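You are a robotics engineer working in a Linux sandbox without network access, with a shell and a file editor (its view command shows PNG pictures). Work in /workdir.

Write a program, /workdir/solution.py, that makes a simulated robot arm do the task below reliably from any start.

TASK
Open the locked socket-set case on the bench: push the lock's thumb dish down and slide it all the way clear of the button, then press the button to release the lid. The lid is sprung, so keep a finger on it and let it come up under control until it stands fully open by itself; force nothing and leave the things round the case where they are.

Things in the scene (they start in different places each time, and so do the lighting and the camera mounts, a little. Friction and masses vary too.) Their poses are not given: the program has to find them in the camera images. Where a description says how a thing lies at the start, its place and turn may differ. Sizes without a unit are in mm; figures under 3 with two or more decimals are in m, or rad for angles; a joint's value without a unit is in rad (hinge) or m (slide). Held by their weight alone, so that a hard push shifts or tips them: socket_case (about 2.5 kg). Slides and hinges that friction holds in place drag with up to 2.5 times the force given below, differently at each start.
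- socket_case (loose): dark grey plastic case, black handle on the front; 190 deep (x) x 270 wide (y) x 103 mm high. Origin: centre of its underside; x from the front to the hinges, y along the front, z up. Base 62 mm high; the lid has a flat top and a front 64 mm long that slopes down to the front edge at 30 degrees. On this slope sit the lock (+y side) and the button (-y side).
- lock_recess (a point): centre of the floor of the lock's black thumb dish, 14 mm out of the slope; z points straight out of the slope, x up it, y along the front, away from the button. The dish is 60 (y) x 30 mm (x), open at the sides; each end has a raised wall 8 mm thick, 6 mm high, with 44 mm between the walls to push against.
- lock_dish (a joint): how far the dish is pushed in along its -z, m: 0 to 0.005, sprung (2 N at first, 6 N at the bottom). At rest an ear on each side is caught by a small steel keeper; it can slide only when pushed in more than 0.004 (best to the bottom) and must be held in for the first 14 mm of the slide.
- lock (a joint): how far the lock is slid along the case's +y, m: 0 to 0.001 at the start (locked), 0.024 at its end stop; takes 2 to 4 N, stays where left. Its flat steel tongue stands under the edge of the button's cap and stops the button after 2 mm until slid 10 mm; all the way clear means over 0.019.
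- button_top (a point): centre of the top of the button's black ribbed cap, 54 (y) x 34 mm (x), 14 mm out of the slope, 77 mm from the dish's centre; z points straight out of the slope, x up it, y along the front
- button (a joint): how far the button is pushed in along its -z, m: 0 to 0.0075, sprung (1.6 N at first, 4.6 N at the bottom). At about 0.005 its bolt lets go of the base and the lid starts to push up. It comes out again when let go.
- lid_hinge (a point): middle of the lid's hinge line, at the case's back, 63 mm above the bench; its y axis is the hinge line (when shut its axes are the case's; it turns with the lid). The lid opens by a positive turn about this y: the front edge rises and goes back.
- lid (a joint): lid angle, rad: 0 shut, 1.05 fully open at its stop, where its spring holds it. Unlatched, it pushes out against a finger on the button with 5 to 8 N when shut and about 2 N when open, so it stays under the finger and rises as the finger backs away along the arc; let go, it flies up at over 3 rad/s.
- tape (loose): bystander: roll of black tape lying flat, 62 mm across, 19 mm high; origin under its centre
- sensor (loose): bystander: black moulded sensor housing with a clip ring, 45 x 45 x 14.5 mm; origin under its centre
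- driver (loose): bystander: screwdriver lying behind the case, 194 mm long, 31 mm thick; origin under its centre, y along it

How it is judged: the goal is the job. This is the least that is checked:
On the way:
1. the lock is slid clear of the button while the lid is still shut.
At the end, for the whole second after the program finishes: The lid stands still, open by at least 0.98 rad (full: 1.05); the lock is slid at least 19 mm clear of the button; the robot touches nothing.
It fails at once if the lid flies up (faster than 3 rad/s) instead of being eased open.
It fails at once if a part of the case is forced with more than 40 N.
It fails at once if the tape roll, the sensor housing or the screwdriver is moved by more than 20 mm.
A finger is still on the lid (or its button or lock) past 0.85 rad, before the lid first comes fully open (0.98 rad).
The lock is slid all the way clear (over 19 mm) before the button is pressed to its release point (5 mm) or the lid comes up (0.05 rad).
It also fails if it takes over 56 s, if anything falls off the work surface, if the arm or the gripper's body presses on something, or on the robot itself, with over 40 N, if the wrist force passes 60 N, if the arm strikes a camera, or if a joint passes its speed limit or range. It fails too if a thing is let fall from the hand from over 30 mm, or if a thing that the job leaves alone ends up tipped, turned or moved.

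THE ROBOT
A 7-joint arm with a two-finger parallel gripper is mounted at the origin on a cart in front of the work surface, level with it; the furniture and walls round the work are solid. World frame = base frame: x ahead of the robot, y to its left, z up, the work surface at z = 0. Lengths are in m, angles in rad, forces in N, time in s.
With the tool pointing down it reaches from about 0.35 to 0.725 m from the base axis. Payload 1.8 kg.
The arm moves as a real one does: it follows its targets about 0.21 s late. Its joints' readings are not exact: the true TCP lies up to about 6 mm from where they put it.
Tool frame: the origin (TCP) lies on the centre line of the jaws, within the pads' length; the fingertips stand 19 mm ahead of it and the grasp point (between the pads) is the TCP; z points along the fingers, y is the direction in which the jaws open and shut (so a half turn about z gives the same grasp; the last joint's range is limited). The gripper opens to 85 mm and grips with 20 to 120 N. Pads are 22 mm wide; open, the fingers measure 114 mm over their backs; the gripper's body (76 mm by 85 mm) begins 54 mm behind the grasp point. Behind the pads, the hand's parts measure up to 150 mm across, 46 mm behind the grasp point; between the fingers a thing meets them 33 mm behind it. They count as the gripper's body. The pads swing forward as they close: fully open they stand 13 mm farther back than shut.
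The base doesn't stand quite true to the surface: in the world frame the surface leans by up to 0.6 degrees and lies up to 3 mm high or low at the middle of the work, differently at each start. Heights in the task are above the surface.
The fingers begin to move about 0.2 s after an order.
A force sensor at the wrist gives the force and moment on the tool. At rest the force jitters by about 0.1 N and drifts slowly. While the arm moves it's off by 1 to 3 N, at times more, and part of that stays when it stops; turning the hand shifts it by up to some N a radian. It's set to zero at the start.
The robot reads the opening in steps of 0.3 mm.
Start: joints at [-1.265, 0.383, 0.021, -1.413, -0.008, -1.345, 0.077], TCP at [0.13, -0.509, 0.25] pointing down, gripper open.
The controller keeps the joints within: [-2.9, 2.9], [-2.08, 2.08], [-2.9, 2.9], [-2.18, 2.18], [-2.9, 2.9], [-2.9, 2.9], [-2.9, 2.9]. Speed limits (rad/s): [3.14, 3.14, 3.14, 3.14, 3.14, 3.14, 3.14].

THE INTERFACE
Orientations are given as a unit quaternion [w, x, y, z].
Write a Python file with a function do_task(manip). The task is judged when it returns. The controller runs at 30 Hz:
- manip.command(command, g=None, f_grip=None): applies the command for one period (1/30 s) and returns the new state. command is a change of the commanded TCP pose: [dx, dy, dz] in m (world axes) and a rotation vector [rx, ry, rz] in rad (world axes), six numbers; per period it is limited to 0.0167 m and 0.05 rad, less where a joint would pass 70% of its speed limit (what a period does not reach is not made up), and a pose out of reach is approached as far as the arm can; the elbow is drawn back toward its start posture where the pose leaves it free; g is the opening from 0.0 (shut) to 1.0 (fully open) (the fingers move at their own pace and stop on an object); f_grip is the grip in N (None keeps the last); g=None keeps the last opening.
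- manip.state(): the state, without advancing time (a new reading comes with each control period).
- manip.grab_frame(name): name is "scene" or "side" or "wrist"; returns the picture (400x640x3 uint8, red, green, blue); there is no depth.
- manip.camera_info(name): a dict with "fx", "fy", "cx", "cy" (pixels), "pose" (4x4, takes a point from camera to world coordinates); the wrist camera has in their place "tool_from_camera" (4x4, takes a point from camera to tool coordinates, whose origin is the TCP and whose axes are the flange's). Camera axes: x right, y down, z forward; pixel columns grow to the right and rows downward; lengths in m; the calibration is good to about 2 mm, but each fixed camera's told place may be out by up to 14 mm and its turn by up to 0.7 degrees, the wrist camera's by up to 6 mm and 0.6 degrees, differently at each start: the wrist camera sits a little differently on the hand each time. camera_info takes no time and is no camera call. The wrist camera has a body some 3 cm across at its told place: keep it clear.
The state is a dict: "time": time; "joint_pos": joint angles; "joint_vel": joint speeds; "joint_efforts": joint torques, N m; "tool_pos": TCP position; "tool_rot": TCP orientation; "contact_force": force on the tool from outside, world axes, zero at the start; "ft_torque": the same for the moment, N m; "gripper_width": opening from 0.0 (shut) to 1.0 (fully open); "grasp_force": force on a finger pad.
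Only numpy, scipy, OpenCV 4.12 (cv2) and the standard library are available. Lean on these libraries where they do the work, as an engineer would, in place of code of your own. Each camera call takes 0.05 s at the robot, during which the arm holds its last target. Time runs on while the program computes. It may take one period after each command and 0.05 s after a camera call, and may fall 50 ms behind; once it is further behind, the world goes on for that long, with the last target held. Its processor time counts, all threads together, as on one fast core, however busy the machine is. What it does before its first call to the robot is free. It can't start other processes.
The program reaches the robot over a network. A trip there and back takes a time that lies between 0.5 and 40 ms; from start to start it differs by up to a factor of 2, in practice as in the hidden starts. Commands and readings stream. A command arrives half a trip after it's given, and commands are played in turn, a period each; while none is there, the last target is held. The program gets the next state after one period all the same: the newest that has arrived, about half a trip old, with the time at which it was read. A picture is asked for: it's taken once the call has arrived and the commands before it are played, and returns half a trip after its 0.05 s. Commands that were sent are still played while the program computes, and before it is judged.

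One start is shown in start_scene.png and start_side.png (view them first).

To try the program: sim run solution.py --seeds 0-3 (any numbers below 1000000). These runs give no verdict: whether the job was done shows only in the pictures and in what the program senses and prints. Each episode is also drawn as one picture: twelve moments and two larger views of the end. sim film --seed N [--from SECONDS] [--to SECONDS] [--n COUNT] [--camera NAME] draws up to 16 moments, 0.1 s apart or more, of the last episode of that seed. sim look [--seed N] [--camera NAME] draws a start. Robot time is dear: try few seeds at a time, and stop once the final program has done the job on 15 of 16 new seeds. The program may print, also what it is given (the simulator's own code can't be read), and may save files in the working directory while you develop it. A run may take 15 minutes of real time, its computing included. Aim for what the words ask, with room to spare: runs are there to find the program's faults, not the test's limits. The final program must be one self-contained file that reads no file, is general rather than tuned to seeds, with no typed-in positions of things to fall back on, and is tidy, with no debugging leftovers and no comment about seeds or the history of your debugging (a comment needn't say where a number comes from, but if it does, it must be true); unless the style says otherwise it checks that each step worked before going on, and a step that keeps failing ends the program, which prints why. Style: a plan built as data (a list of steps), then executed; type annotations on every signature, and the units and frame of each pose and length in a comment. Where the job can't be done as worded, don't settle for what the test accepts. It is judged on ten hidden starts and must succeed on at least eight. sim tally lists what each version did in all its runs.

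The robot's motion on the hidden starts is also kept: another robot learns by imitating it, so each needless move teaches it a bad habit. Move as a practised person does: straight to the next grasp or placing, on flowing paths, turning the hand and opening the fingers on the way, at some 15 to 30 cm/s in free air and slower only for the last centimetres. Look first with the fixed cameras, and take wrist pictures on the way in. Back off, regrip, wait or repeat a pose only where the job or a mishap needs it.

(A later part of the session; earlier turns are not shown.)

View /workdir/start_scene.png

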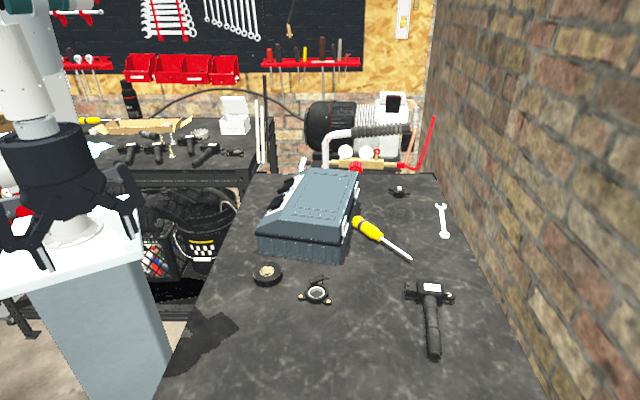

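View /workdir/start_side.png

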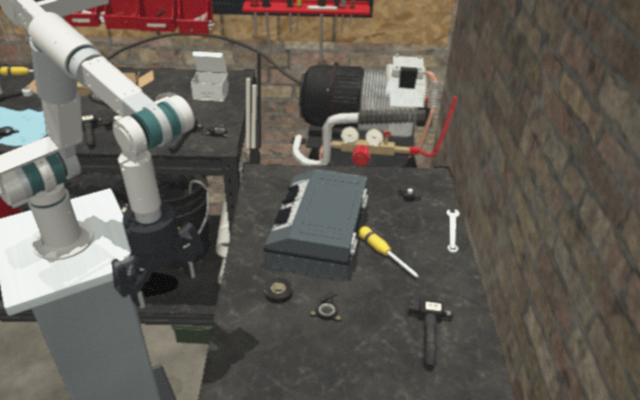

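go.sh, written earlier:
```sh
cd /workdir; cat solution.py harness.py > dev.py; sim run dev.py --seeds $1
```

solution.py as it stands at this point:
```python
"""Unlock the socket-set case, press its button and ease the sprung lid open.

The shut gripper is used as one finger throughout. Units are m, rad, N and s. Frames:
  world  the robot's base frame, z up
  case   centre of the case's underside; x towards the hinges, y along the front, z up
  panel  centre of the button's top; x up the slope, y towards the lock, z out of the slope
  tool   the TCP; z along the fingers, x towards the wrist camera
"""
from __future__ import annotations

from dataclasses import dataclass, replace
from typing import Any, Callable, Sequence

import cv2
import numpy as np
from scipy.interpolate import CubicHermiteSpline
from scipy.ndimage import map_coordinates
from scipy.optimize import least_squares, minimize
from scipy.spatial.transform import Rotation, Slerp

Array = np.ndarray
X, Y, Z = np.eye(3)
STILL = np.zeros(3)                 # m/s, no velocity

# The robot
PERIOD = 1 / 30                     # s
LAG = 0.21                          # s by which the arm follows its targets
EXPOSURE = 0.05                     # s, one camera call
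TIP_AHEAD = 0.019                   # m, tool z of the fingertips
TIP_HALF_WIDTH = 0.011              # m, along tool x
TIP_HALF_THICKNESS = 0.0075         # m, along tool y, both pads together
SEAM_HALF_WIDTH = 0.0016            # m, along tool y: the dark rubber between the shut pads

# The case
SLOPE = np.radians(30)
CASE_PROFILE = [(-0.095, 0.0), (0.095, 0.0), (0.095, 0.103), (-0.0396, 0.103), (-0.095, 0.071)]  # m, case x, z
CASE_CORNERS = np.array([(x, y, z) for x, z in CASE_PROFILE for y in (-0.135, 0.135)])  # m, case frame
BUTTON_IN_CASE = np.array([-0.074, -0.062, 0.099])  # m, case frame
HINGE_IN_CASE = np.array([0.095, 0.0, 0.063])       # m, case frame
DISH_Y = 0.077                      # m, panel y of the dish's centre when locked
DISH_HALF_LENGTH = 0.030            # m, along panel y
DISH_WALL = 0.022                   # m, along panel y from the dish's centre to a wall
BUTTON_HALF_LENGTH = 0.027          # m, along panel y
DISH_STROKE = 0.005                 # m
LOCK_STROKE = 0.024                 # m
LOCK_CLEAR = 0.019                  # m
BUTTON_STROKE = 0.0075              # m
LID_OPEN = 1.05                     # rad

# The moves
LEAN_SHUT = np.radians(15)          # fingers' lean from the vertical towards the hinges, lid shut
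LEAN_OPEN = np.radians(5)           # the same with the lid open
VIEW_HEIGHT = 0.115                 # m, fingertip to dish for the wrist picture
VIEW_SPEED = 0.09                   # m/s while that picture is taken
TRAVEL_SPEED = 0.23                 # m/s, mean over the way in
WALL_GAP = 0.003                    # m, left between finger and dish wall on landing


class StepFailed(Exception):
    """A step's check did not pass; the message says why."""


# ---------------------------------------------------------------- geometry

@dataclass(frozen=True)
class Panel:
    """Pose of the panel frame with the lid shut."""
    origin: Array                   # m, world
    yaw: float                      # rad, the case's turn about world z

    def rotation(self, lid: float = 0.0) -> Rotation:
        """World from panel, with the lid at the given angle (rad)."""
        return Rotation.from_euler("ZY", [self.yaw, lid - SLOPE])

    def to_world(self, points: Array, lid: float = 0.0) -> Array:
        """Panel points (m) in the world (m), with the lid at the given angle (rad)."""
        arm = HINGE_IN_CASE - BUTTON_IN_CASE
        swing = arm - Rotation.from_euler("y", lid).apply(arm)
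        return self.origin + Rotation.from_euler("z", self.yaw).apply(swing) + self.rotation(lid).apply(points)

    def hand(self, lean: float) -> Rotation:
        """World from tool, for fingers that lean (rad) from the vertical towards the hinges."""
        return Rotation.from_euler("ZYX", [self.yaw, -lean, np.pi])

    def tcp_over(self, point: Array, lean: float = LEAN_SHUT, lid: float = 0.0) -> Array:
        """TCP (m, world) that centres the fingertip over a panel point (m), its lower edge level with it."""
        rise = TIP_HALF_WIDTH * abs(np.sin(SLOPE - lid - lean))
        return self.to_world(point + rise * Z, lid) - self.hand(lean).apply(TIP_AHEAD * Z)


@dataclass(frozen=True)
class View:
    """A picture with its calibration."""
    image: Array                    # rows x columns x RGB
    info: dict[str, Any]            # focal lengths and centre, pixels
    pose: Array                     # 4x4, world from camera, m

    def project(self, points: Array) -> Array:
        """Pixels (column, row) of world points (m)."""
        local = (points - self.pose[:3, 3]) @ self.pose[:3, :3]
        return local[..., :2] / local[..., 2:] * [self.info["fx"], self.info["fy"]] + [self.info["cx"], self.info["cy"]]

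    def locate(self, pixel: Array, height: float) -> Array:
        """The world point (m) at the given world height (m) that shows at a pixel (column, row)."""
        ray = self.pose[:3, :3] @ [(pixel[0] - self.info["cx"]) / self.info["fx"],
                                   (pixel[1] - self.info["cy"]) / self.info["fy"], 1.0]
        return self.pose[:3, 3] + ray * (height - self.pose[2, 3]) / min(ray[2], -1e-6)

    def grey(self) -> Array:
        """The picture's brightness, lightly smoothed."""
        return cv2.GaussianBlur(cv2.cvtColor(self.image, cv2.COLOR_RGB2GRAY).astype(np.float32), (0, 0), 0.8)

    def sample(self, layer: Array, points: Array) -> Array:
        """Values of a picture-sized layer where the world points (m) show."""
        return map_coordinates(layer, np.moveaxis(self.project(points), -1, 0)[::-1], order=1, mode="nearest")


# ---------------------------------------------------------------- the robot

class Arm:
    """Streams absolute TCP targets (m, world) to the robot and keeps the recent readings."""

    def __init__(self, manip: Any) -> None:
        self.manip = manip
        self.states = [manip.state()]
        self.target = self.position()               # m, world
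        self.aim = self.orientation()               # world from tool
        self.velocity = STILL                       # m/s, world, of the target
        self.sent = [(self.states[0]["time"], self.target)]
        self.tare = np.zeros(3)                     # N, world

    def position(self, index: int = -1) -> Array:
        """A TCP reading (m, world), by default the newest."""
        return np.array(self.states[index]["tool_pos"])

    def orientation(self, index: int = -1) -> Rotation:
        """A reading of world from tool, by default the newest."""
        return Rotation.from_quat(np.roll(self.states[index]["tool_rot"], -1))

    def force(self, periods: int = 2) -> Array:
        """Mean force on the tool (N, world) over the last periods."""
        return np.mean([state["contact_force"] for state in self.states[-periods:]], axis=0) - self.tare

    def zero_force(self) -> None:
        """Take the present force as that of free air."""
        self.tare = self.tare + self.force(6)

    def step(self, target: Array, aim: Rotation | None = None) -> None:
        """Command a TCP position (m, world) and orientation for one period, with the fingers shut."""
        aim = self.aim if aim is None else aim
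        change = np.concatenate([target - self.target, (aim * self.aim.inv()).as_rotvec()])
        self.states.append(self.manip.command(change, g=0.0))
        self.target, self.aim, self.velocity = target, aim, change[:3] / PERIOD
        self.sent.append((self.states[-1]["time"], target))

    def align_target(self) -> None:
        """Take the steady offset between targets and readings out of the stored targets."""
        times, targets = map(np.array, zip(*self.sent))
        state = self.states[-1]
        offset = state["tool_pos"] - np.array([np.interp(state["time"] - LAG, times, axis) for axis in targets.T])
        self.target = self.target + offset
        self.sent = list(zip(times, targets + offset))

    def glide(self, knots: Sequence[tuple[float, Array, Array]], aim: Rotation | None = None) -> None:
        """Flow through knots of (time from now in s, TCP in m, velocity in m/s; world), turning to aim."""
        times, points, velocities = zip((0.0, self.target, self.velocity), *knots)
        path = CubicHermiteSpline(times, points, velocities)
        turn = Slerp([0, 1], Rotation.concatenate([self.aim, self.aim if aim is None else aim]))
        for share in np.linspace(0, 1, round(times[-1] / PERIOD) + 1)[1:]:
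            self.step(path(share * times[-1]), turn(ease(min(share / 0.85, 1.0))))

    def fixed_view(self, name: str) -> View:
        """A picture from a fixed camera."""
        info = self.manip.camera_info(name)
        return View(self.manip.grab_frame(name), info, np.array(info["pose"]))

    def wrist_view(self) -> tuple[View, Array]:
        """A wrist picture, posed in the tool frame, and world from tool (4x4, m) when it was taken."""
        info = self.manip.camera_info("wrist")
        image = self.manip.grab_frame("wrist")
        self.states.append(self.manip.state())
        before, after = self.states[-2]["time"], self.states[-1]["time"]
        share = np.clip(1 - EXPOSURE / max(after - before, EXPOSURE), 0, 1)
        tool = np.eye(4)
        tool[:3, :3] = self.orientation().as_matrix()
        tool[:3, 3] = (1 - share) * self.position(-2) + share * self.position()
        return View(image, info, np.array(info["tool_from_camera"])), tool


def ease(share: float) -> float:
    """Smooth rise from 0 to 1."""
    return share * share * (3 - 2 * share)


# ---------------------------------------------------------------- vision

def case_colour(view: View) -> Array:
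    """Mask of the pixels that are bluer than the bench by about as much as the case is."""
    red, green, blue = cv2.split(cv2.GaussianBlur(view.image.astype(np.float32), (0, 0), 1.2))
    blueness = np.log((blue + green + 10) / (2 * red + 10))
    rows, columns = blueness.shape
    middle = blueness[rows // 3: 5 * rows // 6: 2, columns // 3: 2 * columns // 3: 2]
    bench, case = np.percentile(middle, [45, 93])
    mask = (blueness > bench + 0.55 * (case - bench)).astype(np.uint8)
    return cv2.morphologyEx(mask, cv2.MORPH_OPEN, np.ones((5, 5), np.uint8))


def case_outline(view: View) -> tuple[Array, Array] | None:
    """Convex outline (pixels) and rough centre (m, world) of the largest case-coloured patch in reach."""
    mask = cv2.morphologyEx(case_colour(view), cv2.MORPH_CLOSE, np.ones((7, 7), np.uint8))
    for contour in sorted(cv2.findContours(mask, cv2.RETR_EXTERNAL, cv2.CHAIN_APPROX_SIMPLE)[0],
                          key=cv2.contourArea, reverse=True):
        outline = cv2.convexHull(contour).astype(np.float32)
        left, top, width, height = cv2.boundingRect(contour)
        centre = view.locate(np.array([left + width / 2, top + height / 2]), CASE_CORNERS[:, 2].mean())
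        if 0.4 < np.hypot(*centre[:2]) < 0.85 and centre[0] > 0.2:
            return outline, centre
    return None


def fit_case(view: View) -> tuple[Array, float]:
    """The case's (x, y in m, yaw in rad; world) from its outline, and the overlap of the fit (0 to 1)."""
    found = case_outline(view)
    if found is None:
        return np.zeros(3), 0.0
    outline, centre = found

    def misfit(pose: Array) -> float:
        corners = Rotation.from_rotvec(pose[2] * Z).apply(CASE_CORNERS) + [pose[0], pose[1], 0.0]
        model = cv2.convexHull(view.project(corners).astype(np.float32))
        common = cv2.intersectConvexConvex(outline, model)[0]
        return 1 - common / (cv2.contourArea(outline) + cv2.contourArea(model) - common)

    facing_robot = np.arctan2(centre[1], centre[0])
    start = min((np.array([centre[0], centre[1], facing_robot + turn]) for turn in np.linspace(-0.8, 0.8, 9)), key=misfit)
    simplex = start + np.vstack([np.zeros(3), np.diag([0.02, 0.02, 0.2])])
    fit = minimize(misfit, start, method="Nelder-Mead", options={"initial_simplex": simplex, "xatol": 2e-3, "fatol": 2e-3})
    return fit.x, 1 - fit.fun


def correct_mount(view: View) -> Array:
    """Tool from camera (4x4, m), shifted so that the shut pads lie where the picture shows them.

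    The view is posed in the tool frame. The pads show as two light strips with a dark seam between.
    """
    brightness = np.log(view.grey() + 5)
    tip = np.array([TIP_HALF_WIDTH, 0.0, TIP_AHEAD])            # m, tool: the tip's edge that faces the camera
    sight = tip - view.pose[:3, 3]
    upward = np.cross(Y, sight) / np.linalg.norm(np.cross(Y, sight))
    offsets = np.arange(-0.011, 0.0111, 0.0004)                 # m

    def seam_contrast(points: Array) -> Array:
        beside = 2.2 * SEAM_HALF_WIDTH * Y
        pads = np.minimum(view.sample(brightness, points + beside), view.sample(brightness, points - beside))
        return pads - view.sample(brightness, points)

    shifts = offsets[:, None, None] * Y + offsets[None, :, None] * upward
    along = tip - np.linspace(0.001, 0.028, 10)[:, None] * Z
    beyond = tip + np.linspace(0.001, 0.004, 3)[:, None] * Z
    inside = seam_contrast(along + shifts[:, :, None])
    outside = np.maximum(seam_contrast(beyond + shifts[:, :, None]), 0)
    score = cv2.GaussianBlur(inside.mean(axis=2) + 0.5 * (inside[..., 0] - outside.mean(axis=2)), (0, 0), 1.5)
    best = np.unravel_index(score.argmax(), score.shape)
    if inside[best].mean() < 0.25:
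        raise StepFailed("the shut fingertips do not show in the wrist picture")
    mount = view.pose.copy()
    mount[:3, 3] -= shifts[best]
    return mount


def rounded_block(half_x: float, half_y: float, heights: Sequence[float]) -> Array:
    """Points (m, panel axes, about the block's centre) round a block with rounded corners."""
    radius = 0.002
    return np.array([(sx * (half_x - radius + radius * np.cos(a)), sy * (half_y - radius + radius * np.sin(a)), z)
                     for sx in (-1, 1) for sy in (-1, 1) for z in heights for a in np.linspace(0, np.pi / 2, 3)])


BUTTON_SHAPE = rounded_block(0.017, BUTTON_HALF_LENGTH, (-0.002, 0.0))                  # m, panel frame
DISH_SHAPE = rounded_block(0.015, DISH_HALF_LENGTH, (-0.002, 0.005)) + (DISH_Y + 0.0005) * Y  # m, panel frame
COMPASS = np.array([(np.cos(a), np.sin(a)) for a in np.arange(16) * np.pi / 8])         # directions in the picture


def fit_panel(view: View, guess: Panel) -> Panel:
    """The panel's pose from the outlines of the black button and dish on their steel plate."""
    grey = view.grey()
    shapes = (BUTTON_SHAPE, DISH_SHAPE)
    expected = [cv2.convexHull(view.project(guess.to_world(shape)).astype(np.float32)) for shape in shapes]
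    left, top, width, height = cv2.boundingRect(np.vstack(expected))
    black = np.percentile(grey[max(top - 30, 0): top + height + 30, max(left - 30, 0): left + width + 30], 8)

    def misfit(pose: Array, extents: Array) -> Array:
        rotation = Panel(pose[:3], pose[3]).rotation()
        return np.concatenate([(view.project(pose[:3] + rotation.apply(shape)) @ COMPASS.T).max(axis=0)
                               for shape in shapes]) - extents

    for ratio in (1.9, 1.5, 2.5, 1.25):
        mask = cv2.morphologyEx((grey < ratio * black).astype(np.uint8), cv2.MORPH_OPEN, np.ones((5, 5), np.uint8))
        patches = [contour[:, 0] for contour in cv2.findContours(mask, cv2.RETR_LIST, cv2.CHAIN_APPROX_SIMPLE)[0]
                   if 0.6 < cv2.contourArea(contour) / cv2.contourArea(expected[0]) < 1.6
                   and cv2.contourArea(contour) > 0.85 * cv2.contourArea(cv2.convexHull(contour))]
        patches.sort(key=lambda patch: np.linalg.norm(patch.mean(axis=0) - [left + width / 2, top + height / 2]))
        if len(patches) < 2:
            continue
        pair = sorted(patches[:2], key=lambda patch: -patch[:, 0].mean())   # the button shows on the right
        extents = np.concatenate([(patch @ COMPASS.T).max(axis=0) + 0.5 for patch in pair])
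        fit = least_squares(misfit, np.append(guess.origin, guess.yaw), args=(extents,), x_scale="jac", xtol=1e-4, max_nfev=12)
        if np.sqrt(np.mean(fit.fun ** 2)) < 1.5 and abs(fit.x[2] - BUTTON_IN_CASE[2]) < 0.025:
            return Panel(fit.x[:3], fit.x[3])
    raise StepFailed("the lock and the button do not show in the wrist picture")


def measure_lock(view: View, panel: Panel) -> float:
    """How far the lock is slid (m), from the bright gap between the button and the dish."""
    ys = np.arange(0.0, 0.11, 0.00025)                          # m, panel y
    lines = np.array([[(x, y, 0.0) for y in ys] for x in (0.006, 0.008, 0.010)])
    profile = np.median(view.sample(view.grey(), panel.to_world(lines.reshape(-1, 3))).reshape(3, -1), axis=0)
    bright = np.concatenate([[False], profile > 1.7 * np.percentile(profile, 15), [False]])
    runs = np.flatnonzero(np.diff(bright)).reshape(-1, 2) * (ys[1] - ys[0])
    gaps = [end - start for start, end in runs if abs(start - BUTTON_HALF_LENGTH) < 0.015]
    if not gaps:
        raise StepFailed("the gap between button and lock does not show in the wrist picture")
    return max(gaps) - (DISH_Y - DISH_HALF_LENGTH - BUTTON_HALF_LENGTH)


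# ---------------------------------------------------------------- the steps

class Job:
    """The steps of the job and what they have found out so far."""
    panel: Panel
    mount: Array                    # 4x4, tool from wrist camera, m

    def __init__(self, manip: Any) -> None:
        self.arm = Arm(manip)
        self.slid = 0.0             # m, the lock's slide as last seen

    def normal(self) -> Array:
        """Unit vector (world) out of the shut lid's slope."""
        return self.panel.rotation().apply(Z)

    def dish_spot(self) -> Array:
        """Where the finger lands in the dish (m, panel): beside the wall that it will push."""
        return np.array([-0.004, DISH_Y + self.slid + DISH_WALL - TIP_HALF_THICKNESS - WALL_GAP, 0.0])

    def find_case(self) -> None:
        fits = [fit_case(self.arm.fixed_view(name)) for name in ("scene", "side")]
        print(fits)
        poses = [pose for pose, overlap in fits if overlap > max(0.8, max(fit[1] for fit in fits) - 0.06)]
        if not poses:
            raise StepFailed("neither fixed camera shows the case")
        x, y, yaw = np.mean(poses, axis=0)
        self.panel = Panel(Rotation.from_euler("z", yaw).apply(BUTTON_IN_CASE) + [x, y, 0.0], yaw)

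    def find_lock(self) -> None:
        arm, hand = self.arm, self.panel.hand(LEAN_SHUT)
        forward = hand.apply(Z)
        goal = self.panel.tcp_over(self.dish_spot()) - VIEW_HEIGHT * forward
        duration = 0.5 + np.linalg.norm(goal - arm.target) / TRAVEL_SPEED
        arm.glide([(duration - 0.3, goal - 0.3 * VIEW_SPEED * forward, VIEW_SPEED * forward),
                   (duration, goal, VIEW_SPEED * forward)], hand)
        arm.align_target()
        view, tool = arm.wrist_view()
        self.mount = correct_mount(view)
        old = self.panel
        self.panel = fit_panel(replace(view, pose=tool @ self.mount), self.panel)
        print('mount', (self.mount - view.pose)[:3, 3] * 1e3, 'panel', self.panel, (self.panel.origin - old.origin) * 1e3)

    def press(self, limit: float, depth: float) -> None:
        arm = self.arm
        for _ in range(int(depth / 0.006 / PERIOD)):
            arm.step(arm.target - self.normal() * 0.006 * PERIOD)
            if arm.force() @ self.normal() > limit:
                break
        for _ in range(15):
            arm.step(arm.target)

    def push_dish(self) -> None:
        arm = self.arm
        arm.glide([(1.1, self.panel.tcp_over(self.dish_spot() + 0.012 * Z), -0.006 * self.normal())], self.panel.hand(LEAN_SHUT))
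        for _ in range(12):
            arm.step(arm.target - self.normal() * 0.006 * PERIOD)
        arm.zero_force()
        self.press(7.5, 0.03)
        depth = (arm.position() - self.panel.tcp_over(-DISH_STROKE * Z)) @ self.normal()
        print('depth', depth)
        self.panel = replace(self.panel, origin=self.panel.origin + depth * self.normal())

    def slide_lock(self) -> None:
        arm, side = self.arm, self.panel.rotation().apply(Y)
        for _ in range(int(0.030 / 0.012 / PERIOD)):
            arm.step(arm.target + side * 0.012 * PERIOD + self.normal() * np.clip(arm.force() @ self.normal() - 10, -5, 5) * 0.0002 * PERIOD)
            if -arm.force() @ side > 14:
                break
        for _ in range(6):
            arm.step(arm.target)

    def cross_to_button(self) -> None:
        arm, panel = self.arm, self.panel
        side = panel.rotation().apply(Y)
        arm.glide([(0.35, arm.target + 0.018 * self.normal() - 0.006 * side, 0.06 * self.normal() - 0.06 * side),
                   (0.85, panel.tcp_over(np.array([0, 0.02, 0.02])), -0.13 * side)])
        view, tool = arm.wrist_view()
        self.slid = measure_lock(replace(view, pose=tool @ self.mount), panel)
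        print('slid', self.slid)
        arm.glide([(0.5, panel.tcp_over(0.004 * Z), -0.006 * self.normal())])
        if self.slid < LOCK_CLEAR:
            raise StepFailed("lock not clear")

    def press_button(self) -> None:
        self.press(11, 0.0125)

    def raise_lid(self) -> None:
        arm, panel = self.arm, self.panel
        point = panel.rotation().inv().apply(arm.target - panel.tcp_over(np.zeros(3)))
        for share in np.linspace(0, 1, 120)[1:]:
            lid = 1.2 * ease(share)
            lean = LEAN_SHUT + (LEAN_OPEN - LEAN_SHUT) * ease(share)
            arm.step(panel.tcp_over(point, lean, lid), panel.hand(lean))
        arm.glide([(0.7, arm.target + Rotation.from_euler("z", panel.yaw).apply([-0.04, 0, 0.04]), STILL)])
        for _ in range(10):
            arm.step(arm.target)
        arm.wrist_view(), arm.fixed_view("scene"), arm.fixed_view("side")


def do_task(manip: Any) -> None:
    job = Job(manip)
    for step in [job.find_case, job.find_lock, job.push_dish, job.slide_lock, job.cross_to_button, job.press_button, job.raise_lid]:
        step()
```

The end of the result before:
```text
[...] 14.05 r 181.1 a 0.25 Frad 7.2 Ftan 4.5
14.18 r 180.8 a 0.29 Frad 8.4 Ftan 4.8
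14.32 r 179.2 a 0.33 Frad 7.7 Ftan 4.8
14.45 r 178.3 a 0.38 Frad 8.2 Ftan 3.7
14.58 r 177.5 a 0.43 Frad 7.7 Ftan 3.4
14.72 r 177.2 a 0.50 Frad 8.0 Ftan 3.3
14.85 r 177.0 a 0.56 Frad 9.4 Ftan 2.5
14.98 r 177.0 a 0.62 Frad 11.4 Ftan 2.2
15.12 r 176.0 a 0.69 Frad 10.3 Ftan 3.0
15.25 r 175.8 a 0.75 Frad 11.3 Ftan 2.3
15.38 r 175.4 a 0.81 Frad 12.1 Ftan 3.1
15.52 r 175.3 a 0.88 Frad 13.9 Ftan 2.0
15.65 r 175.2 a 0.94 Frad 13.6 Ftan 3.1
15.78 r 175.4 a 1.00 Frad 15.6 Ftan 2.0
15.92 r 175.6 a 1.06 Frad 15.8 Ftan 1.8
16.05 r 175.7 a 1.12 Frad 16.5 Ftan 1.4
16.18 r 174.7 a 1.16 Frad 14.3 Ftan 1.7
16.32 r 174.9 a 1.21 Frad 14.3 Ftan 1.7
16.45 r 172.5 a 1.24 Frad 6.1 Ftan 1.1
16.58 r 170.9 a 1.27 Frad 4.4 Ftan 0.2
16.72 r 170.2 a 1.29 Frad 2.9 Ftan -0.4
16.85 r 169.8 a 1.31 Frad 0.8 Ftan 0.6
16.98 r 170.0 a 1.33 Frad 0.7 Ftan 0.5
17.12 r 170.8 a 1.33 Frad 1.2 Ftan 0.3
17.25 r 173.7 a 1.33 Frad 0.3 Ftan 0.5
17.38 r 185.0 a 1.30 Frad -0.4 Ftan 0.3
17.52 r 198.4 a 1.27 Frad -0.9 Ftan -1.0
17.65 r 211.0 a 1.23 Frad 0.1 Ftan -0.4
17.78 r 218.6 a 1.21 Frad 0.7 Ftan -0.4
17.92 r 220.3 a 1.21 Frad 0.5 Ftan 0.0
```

```bash
cd /workdir; python3 - <<'E'
s=open('solution.py').read()
s=s[:s.index('# ---------------------------------------------------------------- the steps')]
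def rep(a,b):
    global s
    assert s.count(a)==1,a
    s=s.replace(a,b)
rep('''BUTTON_IN_CASE = np.array([-0.074, -0.062, 0.099])  # m, case frame
HINGE_IN_CASE = np.array([0.095, 0.0, 0.063])       # m, case frame
''','''BUTTON_IN_CASE = np.array([-0.075, -0.062, 0.100])  # m, case frame
BUTTON_TO_HINGE = np.array([0.174, 0.0, -0.037])    # m, case axes: from the button's top to the hinge line
''')
rep('''BUTTON_STROKE = 0.0075              # m
LID_OPEN = 1.05                     # rad
''','''BUTTON_RELEASE = 0.005              # m
BUTTON_STROKE = 0.0075              # m
LID_STOP = 1.05                     # rad
LID_OPEN = 0.98                     # rad, the least that counts as open
''')
rep('''VIEW_HEIGHT = 0.115                 # m, fingertip to dish for the wrist picture''','''VIEW_HEIGHT = 0.105                 # m, panel z of the fingertip's target at the first wrist picture''')
rep('''WALL_GAP = 0.003                    # m, left between finger and dish wall on landing
''','''WALL_GAP = 0.004                    # m, left between finger and dish wall on landing
TOUCH_SPEED = 0.014                 # m/s over the last millimetres before contact
PRESS_SPEED = 0.005                 # m/s as the dish or the button nears its bottom
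TOUCH_FORCE = 1.4                   # N, tells of contact
DISH_FORCE = 8.0                    # N, more than the dish's spring gives at the bottom
HOLD_FORCE = 10.0                   # N, keeps the dish down while it slides
BUTTON_FORCE = 7.0                  # N, more than the button's spring gives at the bottom
STOP_FORCE = 3.0                    # N over the lock's drag, tells of its end stop
JAM_FORCE = 17.0                    # N along the slide, tells of a caught lock
WEDGE_FORCE = 5.0                   # N towards the hinge, above which the finger gives way
LID_SWEEP = 1.16                    # rad, the finger's arc: past the lid's stop, so that the button comes out
LID_TIME = 3.0                      # s for that arc
RETREAT = np.array([-0.035, 0.0, 0.06])  # m, case axes: off the open lid
ATTEMPTS = 3                        # for each step
''')
rep('''        arm = HINGE_IN_CASE - BUTTON_IN_CASE
        swing = arm - Rotation.from_euler("y", lid).apply(arm)
        return self.origin + Rotation.from_euler("z", self.yaw).apply(swing) + self.rotation(lid).apply(points)
''','''        return self.origin + self.spoke(lid) - self.spoke(0.0) + self.rotation(lid).apply(points)

    def spoke(self, lid: float) -> Array:
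        """From the hinge line to the button's top (m, world axes), with the lid at the given angle (rad)."""
        return Rotation.from_euler("ZY", [self.yaw, lid]).apply(-BUTTON_TO_HINGE)
''')
rep('''        """TCP (m, world) that centres the fingertip over a panel point (m), its lower edge level with it."""
        rise = TIP_HALF_WIDTH * abs(np.sin(SLOPE - lid - lean))
        return self.to_world(point + rise * Z, lid) - self.hand(lean).apply(TIP_AHEAD * Z)
''','''        """TCP (m, world) for a fingertip set flat on a panel point (m) and then rocked on its edge to the lean."""
        rock = SLOPE - lid - lean
        centre = point + TIP_HALF_WIDTH * np.sign(rock) * np.array([1 - np.cos(rock), 0.0, np.sin(rock)])
        return self.to_world(centre, lid) - self.hand(lean).apply(TIP_AHEAD * Z)
''')
rep('''        state = self.states[-1]
        offset = state["tool_pos"] - np.array([np.interp(state["time"] - LAG, times, axis) for axis in targets.T])
''','''        due = make_interp_spline(times, targets, k=1)
        offset = np.mean([state["tool_pos"] - due(state["time"] - LAG) for state in self.states[-3:]], axis=0)
''')
rep('''        due = make_interp_spline(times, targets, k=1)
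''','''        due = interp1d(times, targets, axis=0)
''')
rep("import CubicHermiteSpline","import CubicHermiteSpline, interp1d")
rep('''    def fixed_view(''','''    def settle(self) -> None:
        """Hold the target until the arm has caught up with it."""
        for _ in range(round(1.5 * LAG / PERIOD)):
            self.step(self.target)

    def fixed_view(''')
rep('''+ (DISH_Y + 0.0005) * Y  # m, panel frame''','''+ DISH_Y * Y       # m, panel frame, locked''')
rep('''def fit_panel(view: View, guess: Panel) -> Panel:
    """The panel's pose from the outlines of the black button and dish on their steel plate."""
    grey = view.grey()
    shapes = (BUTTON_SHAPE, DISH_SHAPE)
    expected = [cv2.convexHull(view.project(guess.to_world(shape)).astype(np.float32)) for shape in shapes]
''','''def fit_panel(view: View, guess: Panel, slid: float, lid: float = 0.0) -> Panel:
    """The panel's pose from the outlines of the black button and dish on their steel plate.

    The lock is taken to be slid as given (m) and the lid to stand at the given angle (rad).
    """
    grey = view.grey()
    shapes = np.array([BUTTON_SHAPE, DISH_SHAPE + slid * Y])

    def pixels(panel: Panel) -> Array:
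        return view.project(panel.to_world(shapes.reshape(-1, 3), lid)).reshape(2, -1, 2)

    expected = [cv2.convexHull(points.astype(np.float32)) for points in pixels(guess)]
''')
rep('''        rotation = Panel(pose[:3], pose[3]).rotation()
        return np.concatenate([(view.project(pose[:3] + rotation.apply(shape)) @ COMPASS.T).max(axis=0)
                               for shape in shapes]) - extents
''','''        return (pixels(Panel(pose[:3], pose[3])) @ COMPASS.T).max(axis=1).ravel() - extents
''')
s+='''# ---------------------------------------------------------------- the steps

class Job:
    """The steps of the job and what they have found out so far. A step raises StepFailed if its check fails."""
    panel: Panel
    mount: Array                    # 4x4, tool from wrist camera, m

    def __init__(self, manip: Any) -> None:
        self.arm = Arm(manip)
        self.slid = 0.0005          # m, the lock's slide as last known
        self.view_height = VIEW_HEIGHT  # m, panel z

    def axis(self, axis: Array) -> Array:
        """A panel axis in the world, with the lid shut."""
        return self.panel.rotation().apply(axis)

    def fingertip(self, tcp: Array) -> Array:
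        """The panel point (m, lid shut) that the fingertip is at for a TCP position (m, world)."""
        return self.panel.rotation().inv().apply(tcp - self.panel.tcp_over(np.zeros(3)))

    def over_dish(self, height: float) -> Array:
        """TCP (m, world) at a panel height (m) over the dish, beside the wall that the finger will push."""
        along = DISH_Y + self.slid + DISH_WALL - TIP_HALF_THICKNESS - WALL_GAP
        return self.panel.tcp_over(np.array([-0.003, along, height]))

    def look(self) -> View:
        """A wrist picture posed in the world, through the corrected camera mount."""
        view, tool = self.arm.wrist_view()
        return replace(view, pose=tool @ self.mount)

    def press(self, stroke: float, force: float, floor: float) -> float:
        """Push a sprung part of the given stroke (m) into the slope until it resists with the force (N).

        Goes no lower than the floor (m, panel z). Returns how far the part gave after it was touched (m).
        """
        arm, normal = self.arm, self.axis(Z)
        touched = None                                          # m, panel z of the reading at contact
        while (push := arm.force() @ normal) < force:
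            height = self.fingertip(arm.target)[2]
            if height < floor:
                raise StepFailed("the finger met nothing firm")
            if push < TOUCH_FORCE:
                touched = None
            elif touched is None:
                touched = self.fingertip(arm.position(-2))[2]
            nearly_down = touched is not None and touched - height > stroke - 0.001
            arm.step(arm.target - normal * (PRESS_SPEED if nearly_down else TOUCH_SPEED) * PERIOD)
        return 0.0 if touched is None else touched - self.fingertip(arm.position())[2]

    def find_case(self) -> None:
        """Place the case roughly from its outline in the fixed cameras."""
        fits = [fit_case(self.arm.fixed_view(name)) for name in ("scene", "side")]
        least = max(0.8, max(overlap for _, overlap in fits) - 0.06)
        poses = [pose for pose, overlap in fits if overlap >= least]
        print('DBG', fits)
        if not poses:
            raise StepFailed("neither fixed camera shows the case")
        x, y, yaw = np.mean(poses, axis=0)
        self.panel = Panel(Rotation.from_euler("z", yaw).apply(BUTTON_IN_CASE) + [x, y, 0.0], yaw)

    def find_lock(self) -> None:
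        """Swing in towards the dish, shutting the fingers, and place it exactly from a wrist picture on the way."""
        arm, inward = self.arm, -VIEW_SPEED * self.axis(Z)
        goal = self.over_dish(self.view_height)
        self.view_height += 0.02                                # a further try looks from farther off
        duration = max(0.5 + np.linalg.norm(goal - arm.target) / TRAVEL_SPEED, 1.2)
        arm.glide([(duration - 0.3, goal - 0.3 * inward, inward), (duration, goal, inward)], self.panel.hand(LEAN_SHUT))
        arm.align_target()
        view, tool = arm.wrist_view()
        self.mount = correct_mount(view)
        old = self.panel  # DBG
        self.panel = fit_panel(replace(view, pose=tool @ self.mount), self.panel, self.slid)
        print('DBG mount', (self.mount - view.pose)[:3, 3] * 1e3, self.panel, (self.panel.origin - old.origin) * 1e3)

    def push_dish(self) -> None:
        """Land in the dish and push it to the bottom; the touch fixes the panel's height."""
        arm, normal = self.arm, self.axis(Z)
        inward = -TOUCH_SPEED * normal
        arm.glide([(1.0, self.over_dish(0.012), 2 * inward), (1.2, self.over_dish(0.008), inward)], self.panel.hand(LEAN_SHUT))
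        arm.zero_force()
        give = self.press(DISH_STROKE, DISH_FORCE, floor=-0.02)
        error = self.fingertip(arm.position())[2] + DISH_STROKE
        print('DBG dish give %.1f err %.1f' % (give * 1e3, error * 1e3), self.fingertip(arm.position()) * 1e3)
        if give < DISH_STROKE / 2:
            raise StepFailed("what the finger pressed did not give like the dish")
        self.panel = replace(self.panel, origin=self.panel.origin + error * normal)

    def slide_lock(self) -> None:
        """Hold the dish down and slide it until its end stop is felt."""
        arm, side, normal = self.arm, self.axis(Y), self.axis(Z)
        start, remaining = arm.target, LOCK_STROKE - self.slid
        speed, drag = 0.0, 0.0                                  # m/s; N, the most met before the stop can come
        while (travel := (arm.target - start) @ side) < remaining + 0.018:
            resistance = -arm.force(3) @ side
            if resistance > JAM_FORCE:
                break
            if travel < remaining:
                drag = max(drag, resistance)
            elif resistance > drag + STOP_FORCE:
                break
            speed += np.clip((0.03 if travel < remaining - 0.003 else 0.009) - speed, -0.003, 0.003)
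            lift = 0.0005 * np.clip(arm.force() @ normal - HOLD_FORCE, -6, 6)  # m/s
            arm.step(arm.target + (speed * side + lift * normal) * PERIOD)
        print('DBG travel %.1f drag %.1f res %.1f' % (travel * 1e3, drag, resistance))

    def cross_to_button(self) -> None:
        """Hop from the dish to just over the button, and see from there that the lock is clear."""
        arm, side, normal = self.arm, self.axis(Y), self.axis(Z)
        spot = np.array([0.002, 0.0, 0.0])                      # m, panel
        arm.velocity = STILL
        arm.glide([(0.35, arm.target + 0.02 * normal - 0.009 * side, 0.05 * normal - 0.08 * side),
                   (1.0, self.panel.tcp_over(spot + 0.013 * Z + 0.006 * Y), -0.045 * normal - 0.06 * side),
                   (1.25, self.panel.tcp_over(spot + 0.006 * Z), -TOUCH_SPEED * normal)])
        self.slid = float(np.clip(measure_lock(self.look(), self.panel), 0.0, LOCK_STROKE))
        print('DBG slid', self.slid)
        if self.slid < LOCK_CLEAR + 0.001:
            raise StepFailed(f"the lock is slid only {self.slid * 1000:.0f} mm")

    def press_button(self) -> None:
        """Press the button to the bottom, which frees the lid."""
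        self.arm.zero_force()
        give = self.press(BUTTON_STROKE, BUTTON_FORCE, floor=-0.022)
        depth = max(give, -self.fingertip(self.arm.position())[2])
        print('DBG button give %.1f' % (give * 1e3), self.fingertip(self.arm.position()) * 1e3)
        if depth < BUTTON_RELEASE:
            raise StepFailed(f"the button stopped after {depth * 1000:.0f} mm")

    def raise_lid(self) -> None:
        """Back away along the lid's arc with the finger on the button, then lift off the open lid."""
        arm, panel = self.arm, self.panel
        start = self.fingertip(arm.target)
        relief = 0.0                                            # m, given way from the hinge
        pushes = []                                             # N, the lid's push early in the arc
        for share in map(ease, np.linspace(0, 1, round(LID_TIME / PERIOD) + 1)[1:]):
            lid = LID_SWEEP * share
            lean = LEAN_SHUT + (LEAN_OPEN - LEAN_SHUT) * share
            outward = panel.spoke(lid) / np.linalg.norm(BUTTON_TO_HINGE)
            relief = min(relief + 0.0008 * max(arm.force(3) @ outward - WEDGE_FORCE, 0.0) * PERIOD, 0.008)
            spot = start + 0.004 * share * Z                    # the button comes out as the lid's push fades
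            arm.step(panel.tcp_over(spot, lean, lid) + relief * outward, panel.hand(lean))
            if 0.15 < lid < 0.5:
                pushes.append(arm.force() @ panel.rotation(lid).apply(Z))
        arm.glide([(0.6, arm.target + Rotation.from_euler("z", panel.yaw).apply(RETREAT), STILL)])
        print('DBG relief %.1f push %.1f' % (relief * 1e3, np.mean(pushes)))
        if np.mean(pushes) < TOUCH_FORCE:
            raise StepFailed("the lid did not follow the finger")

    def check_lid(self) -> None:
        """See that the lid stands open by itself."""
        self.arm.settle()
        shift = fit_panel(self.look(), self.panel, self.slid, LID_STOP).origin - self.panel.origin
        spoke = self.panel.spoke(LID_STOP)
        lid = LID_STOP + np.cross(spoke, shift) @ self.axis(Y) / (spoke @ spoke)
        print('DBG lid %.3f' % lid, Rotation.from_euler("z", -self.panel.yaw).apply(shift) * 1e3)
        if lid < LID_OPEN:
            raise StepFailed(f"the lid stands at only {lid:.2f} rad")


# ---------------------------------------------------------------- the plan

@dataclass(frozen=True)
class Step:
    """An entry of the plan."""
    name: str
    action: Callable[[Job], None]
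    retry_from: str                 # name of the step to go on from if this one fails


PLAN = [
    Step("find the case", Job.find_case, retry_from="find the case"),
    Step("find the lock", Job.find_lock, retry_from="find the lock"),
    Step("push the dish down", Job.push_dish, retry_from="find the lock"),
    Step("slide the lock", Job.slide_lock, retry_from="find the lock"),
    Step("cross to the button", Job.cross_to_button, retry_from="find the lock"),
    Step("press the button", Job.press_button, retry_from="find the lock"),
    Step("raise the lid", Job.raise_lid, retry_from="find the lock"),
    Step("check the lid", Job.check_lid, retry_from="check the lid"),
]


def execute(plan: Sequence[Step], job: Job) -> bool:
    """Run the plan, retrying failed steps. Returns whether it ran to its end."""
    names = [step.name for step in plan]
    failures = dict.fromkeys(names, 0)
    index = 0
    while index < len(plan):
        step = plan[index]
        try:
            step.action(job)
            index += 1
        except StepFailed as reason:
            failures[step.name] += 1
            if failures[step.name] == ATTEMPTS:
                print(f"Stopped: '{step.name}' failed {ATTEMPTS} times: {reason}.")
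                return False
            print(f"'{step.name}' failed: {reason}. Going on from '{step.retry_from}'.")
            index = names.index(step.retry_from)
            job.arm.velocity = STILL
    return True


def do_task(manip: Any) -> None:
    """Open the case."""
    job = Job(manip)
    if execute(PLAN, job):
        print(f"The lid stands open and the lock is slid {job.slid * 1000:.0f} mm.")
'''
open('solution.py','w').write(s)
E
rm d/r_*; bash go.sh 1-2
```

```text
seed 1: ran (15.97 s)
  peaks (forces smoothed over 0.04 s; joint_speed as a share of its limit): {'wrist_N': 11.15, 'joint_speed': 0.2}
  printed:
    DBG [(array([ 0.579 , -0.2409, -0.6505]), np.float64(0.9568010347747529)), (array([ 0.5749, -0.2523, -0.6597]), np.float64(0.9718917803251615))]
    DBG mount [5.3253 3.4    2.298 ] Panel(origin=array([ 0.4859, -0.2347,  0.0935]), yaw=np.float64(-0.6459371006782146)) [ 6.2704 15.321  -6.5074]
    DBG dish give 5.8 err 2.0 [-1.77   88.9855 -3.0235]
    DBG travel 41.6 drag 3.3 res 3.5
    DBG slid 0.022499999999999996
    DBG button give 7.5 [ 2.3334  0.6739 -7.2583]
    DBG relief 1.9 push 7.1
    DBG lid 1.047 [ 1.0292  7.7516 -4.9923]
    The lid stands open and the lock is slid 22 mm.
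    rec 0.2392
seed 2: ran (15.21 s)
  peaks (forces smoothed over 0.04 s; joint_speed as a share of its limit): {'wrist_N': 13.07, 'joint_speed': 0.35}
  printed:
    DBG [(array([ 0.561 , -0.2218, -0.5548]), np.float64(0.945920512835765)), (array([ 0.5793, -0.2081, -0.5368]), np.float64(0.9565524325624213))]
    DBG mount [ 6.4272 -1.      2.7732] Panel(origin=array([ 0.4748, -0.2356,  0.0876]), yaw=np.float64(-0.5447172828602508)) [  0.941   -6.567  -12.4003]
    DBG dish give 6.0 err 8.4 [-2.0742 88.6845  3.3738]
    DBG travel 41.6 drag 3.8 res 4.1
    DBG slid 0.022749999999999996
    DBG button give 5.9 [ 3.3504  1.5861 -6.4787]
    DBG relief 2.6 push 7.5
    DBG lid 1.055 [ 2.6674  6.2901 -5.5447]
    The lid stands open and the lock is slid 23 mm.
    rec 0.2074
seed 1 drawn, picture: /workdir/pics/film_5_1.png
seed 2 drawn, picture: /workdir/pics/film_5_2.png
2 run
```

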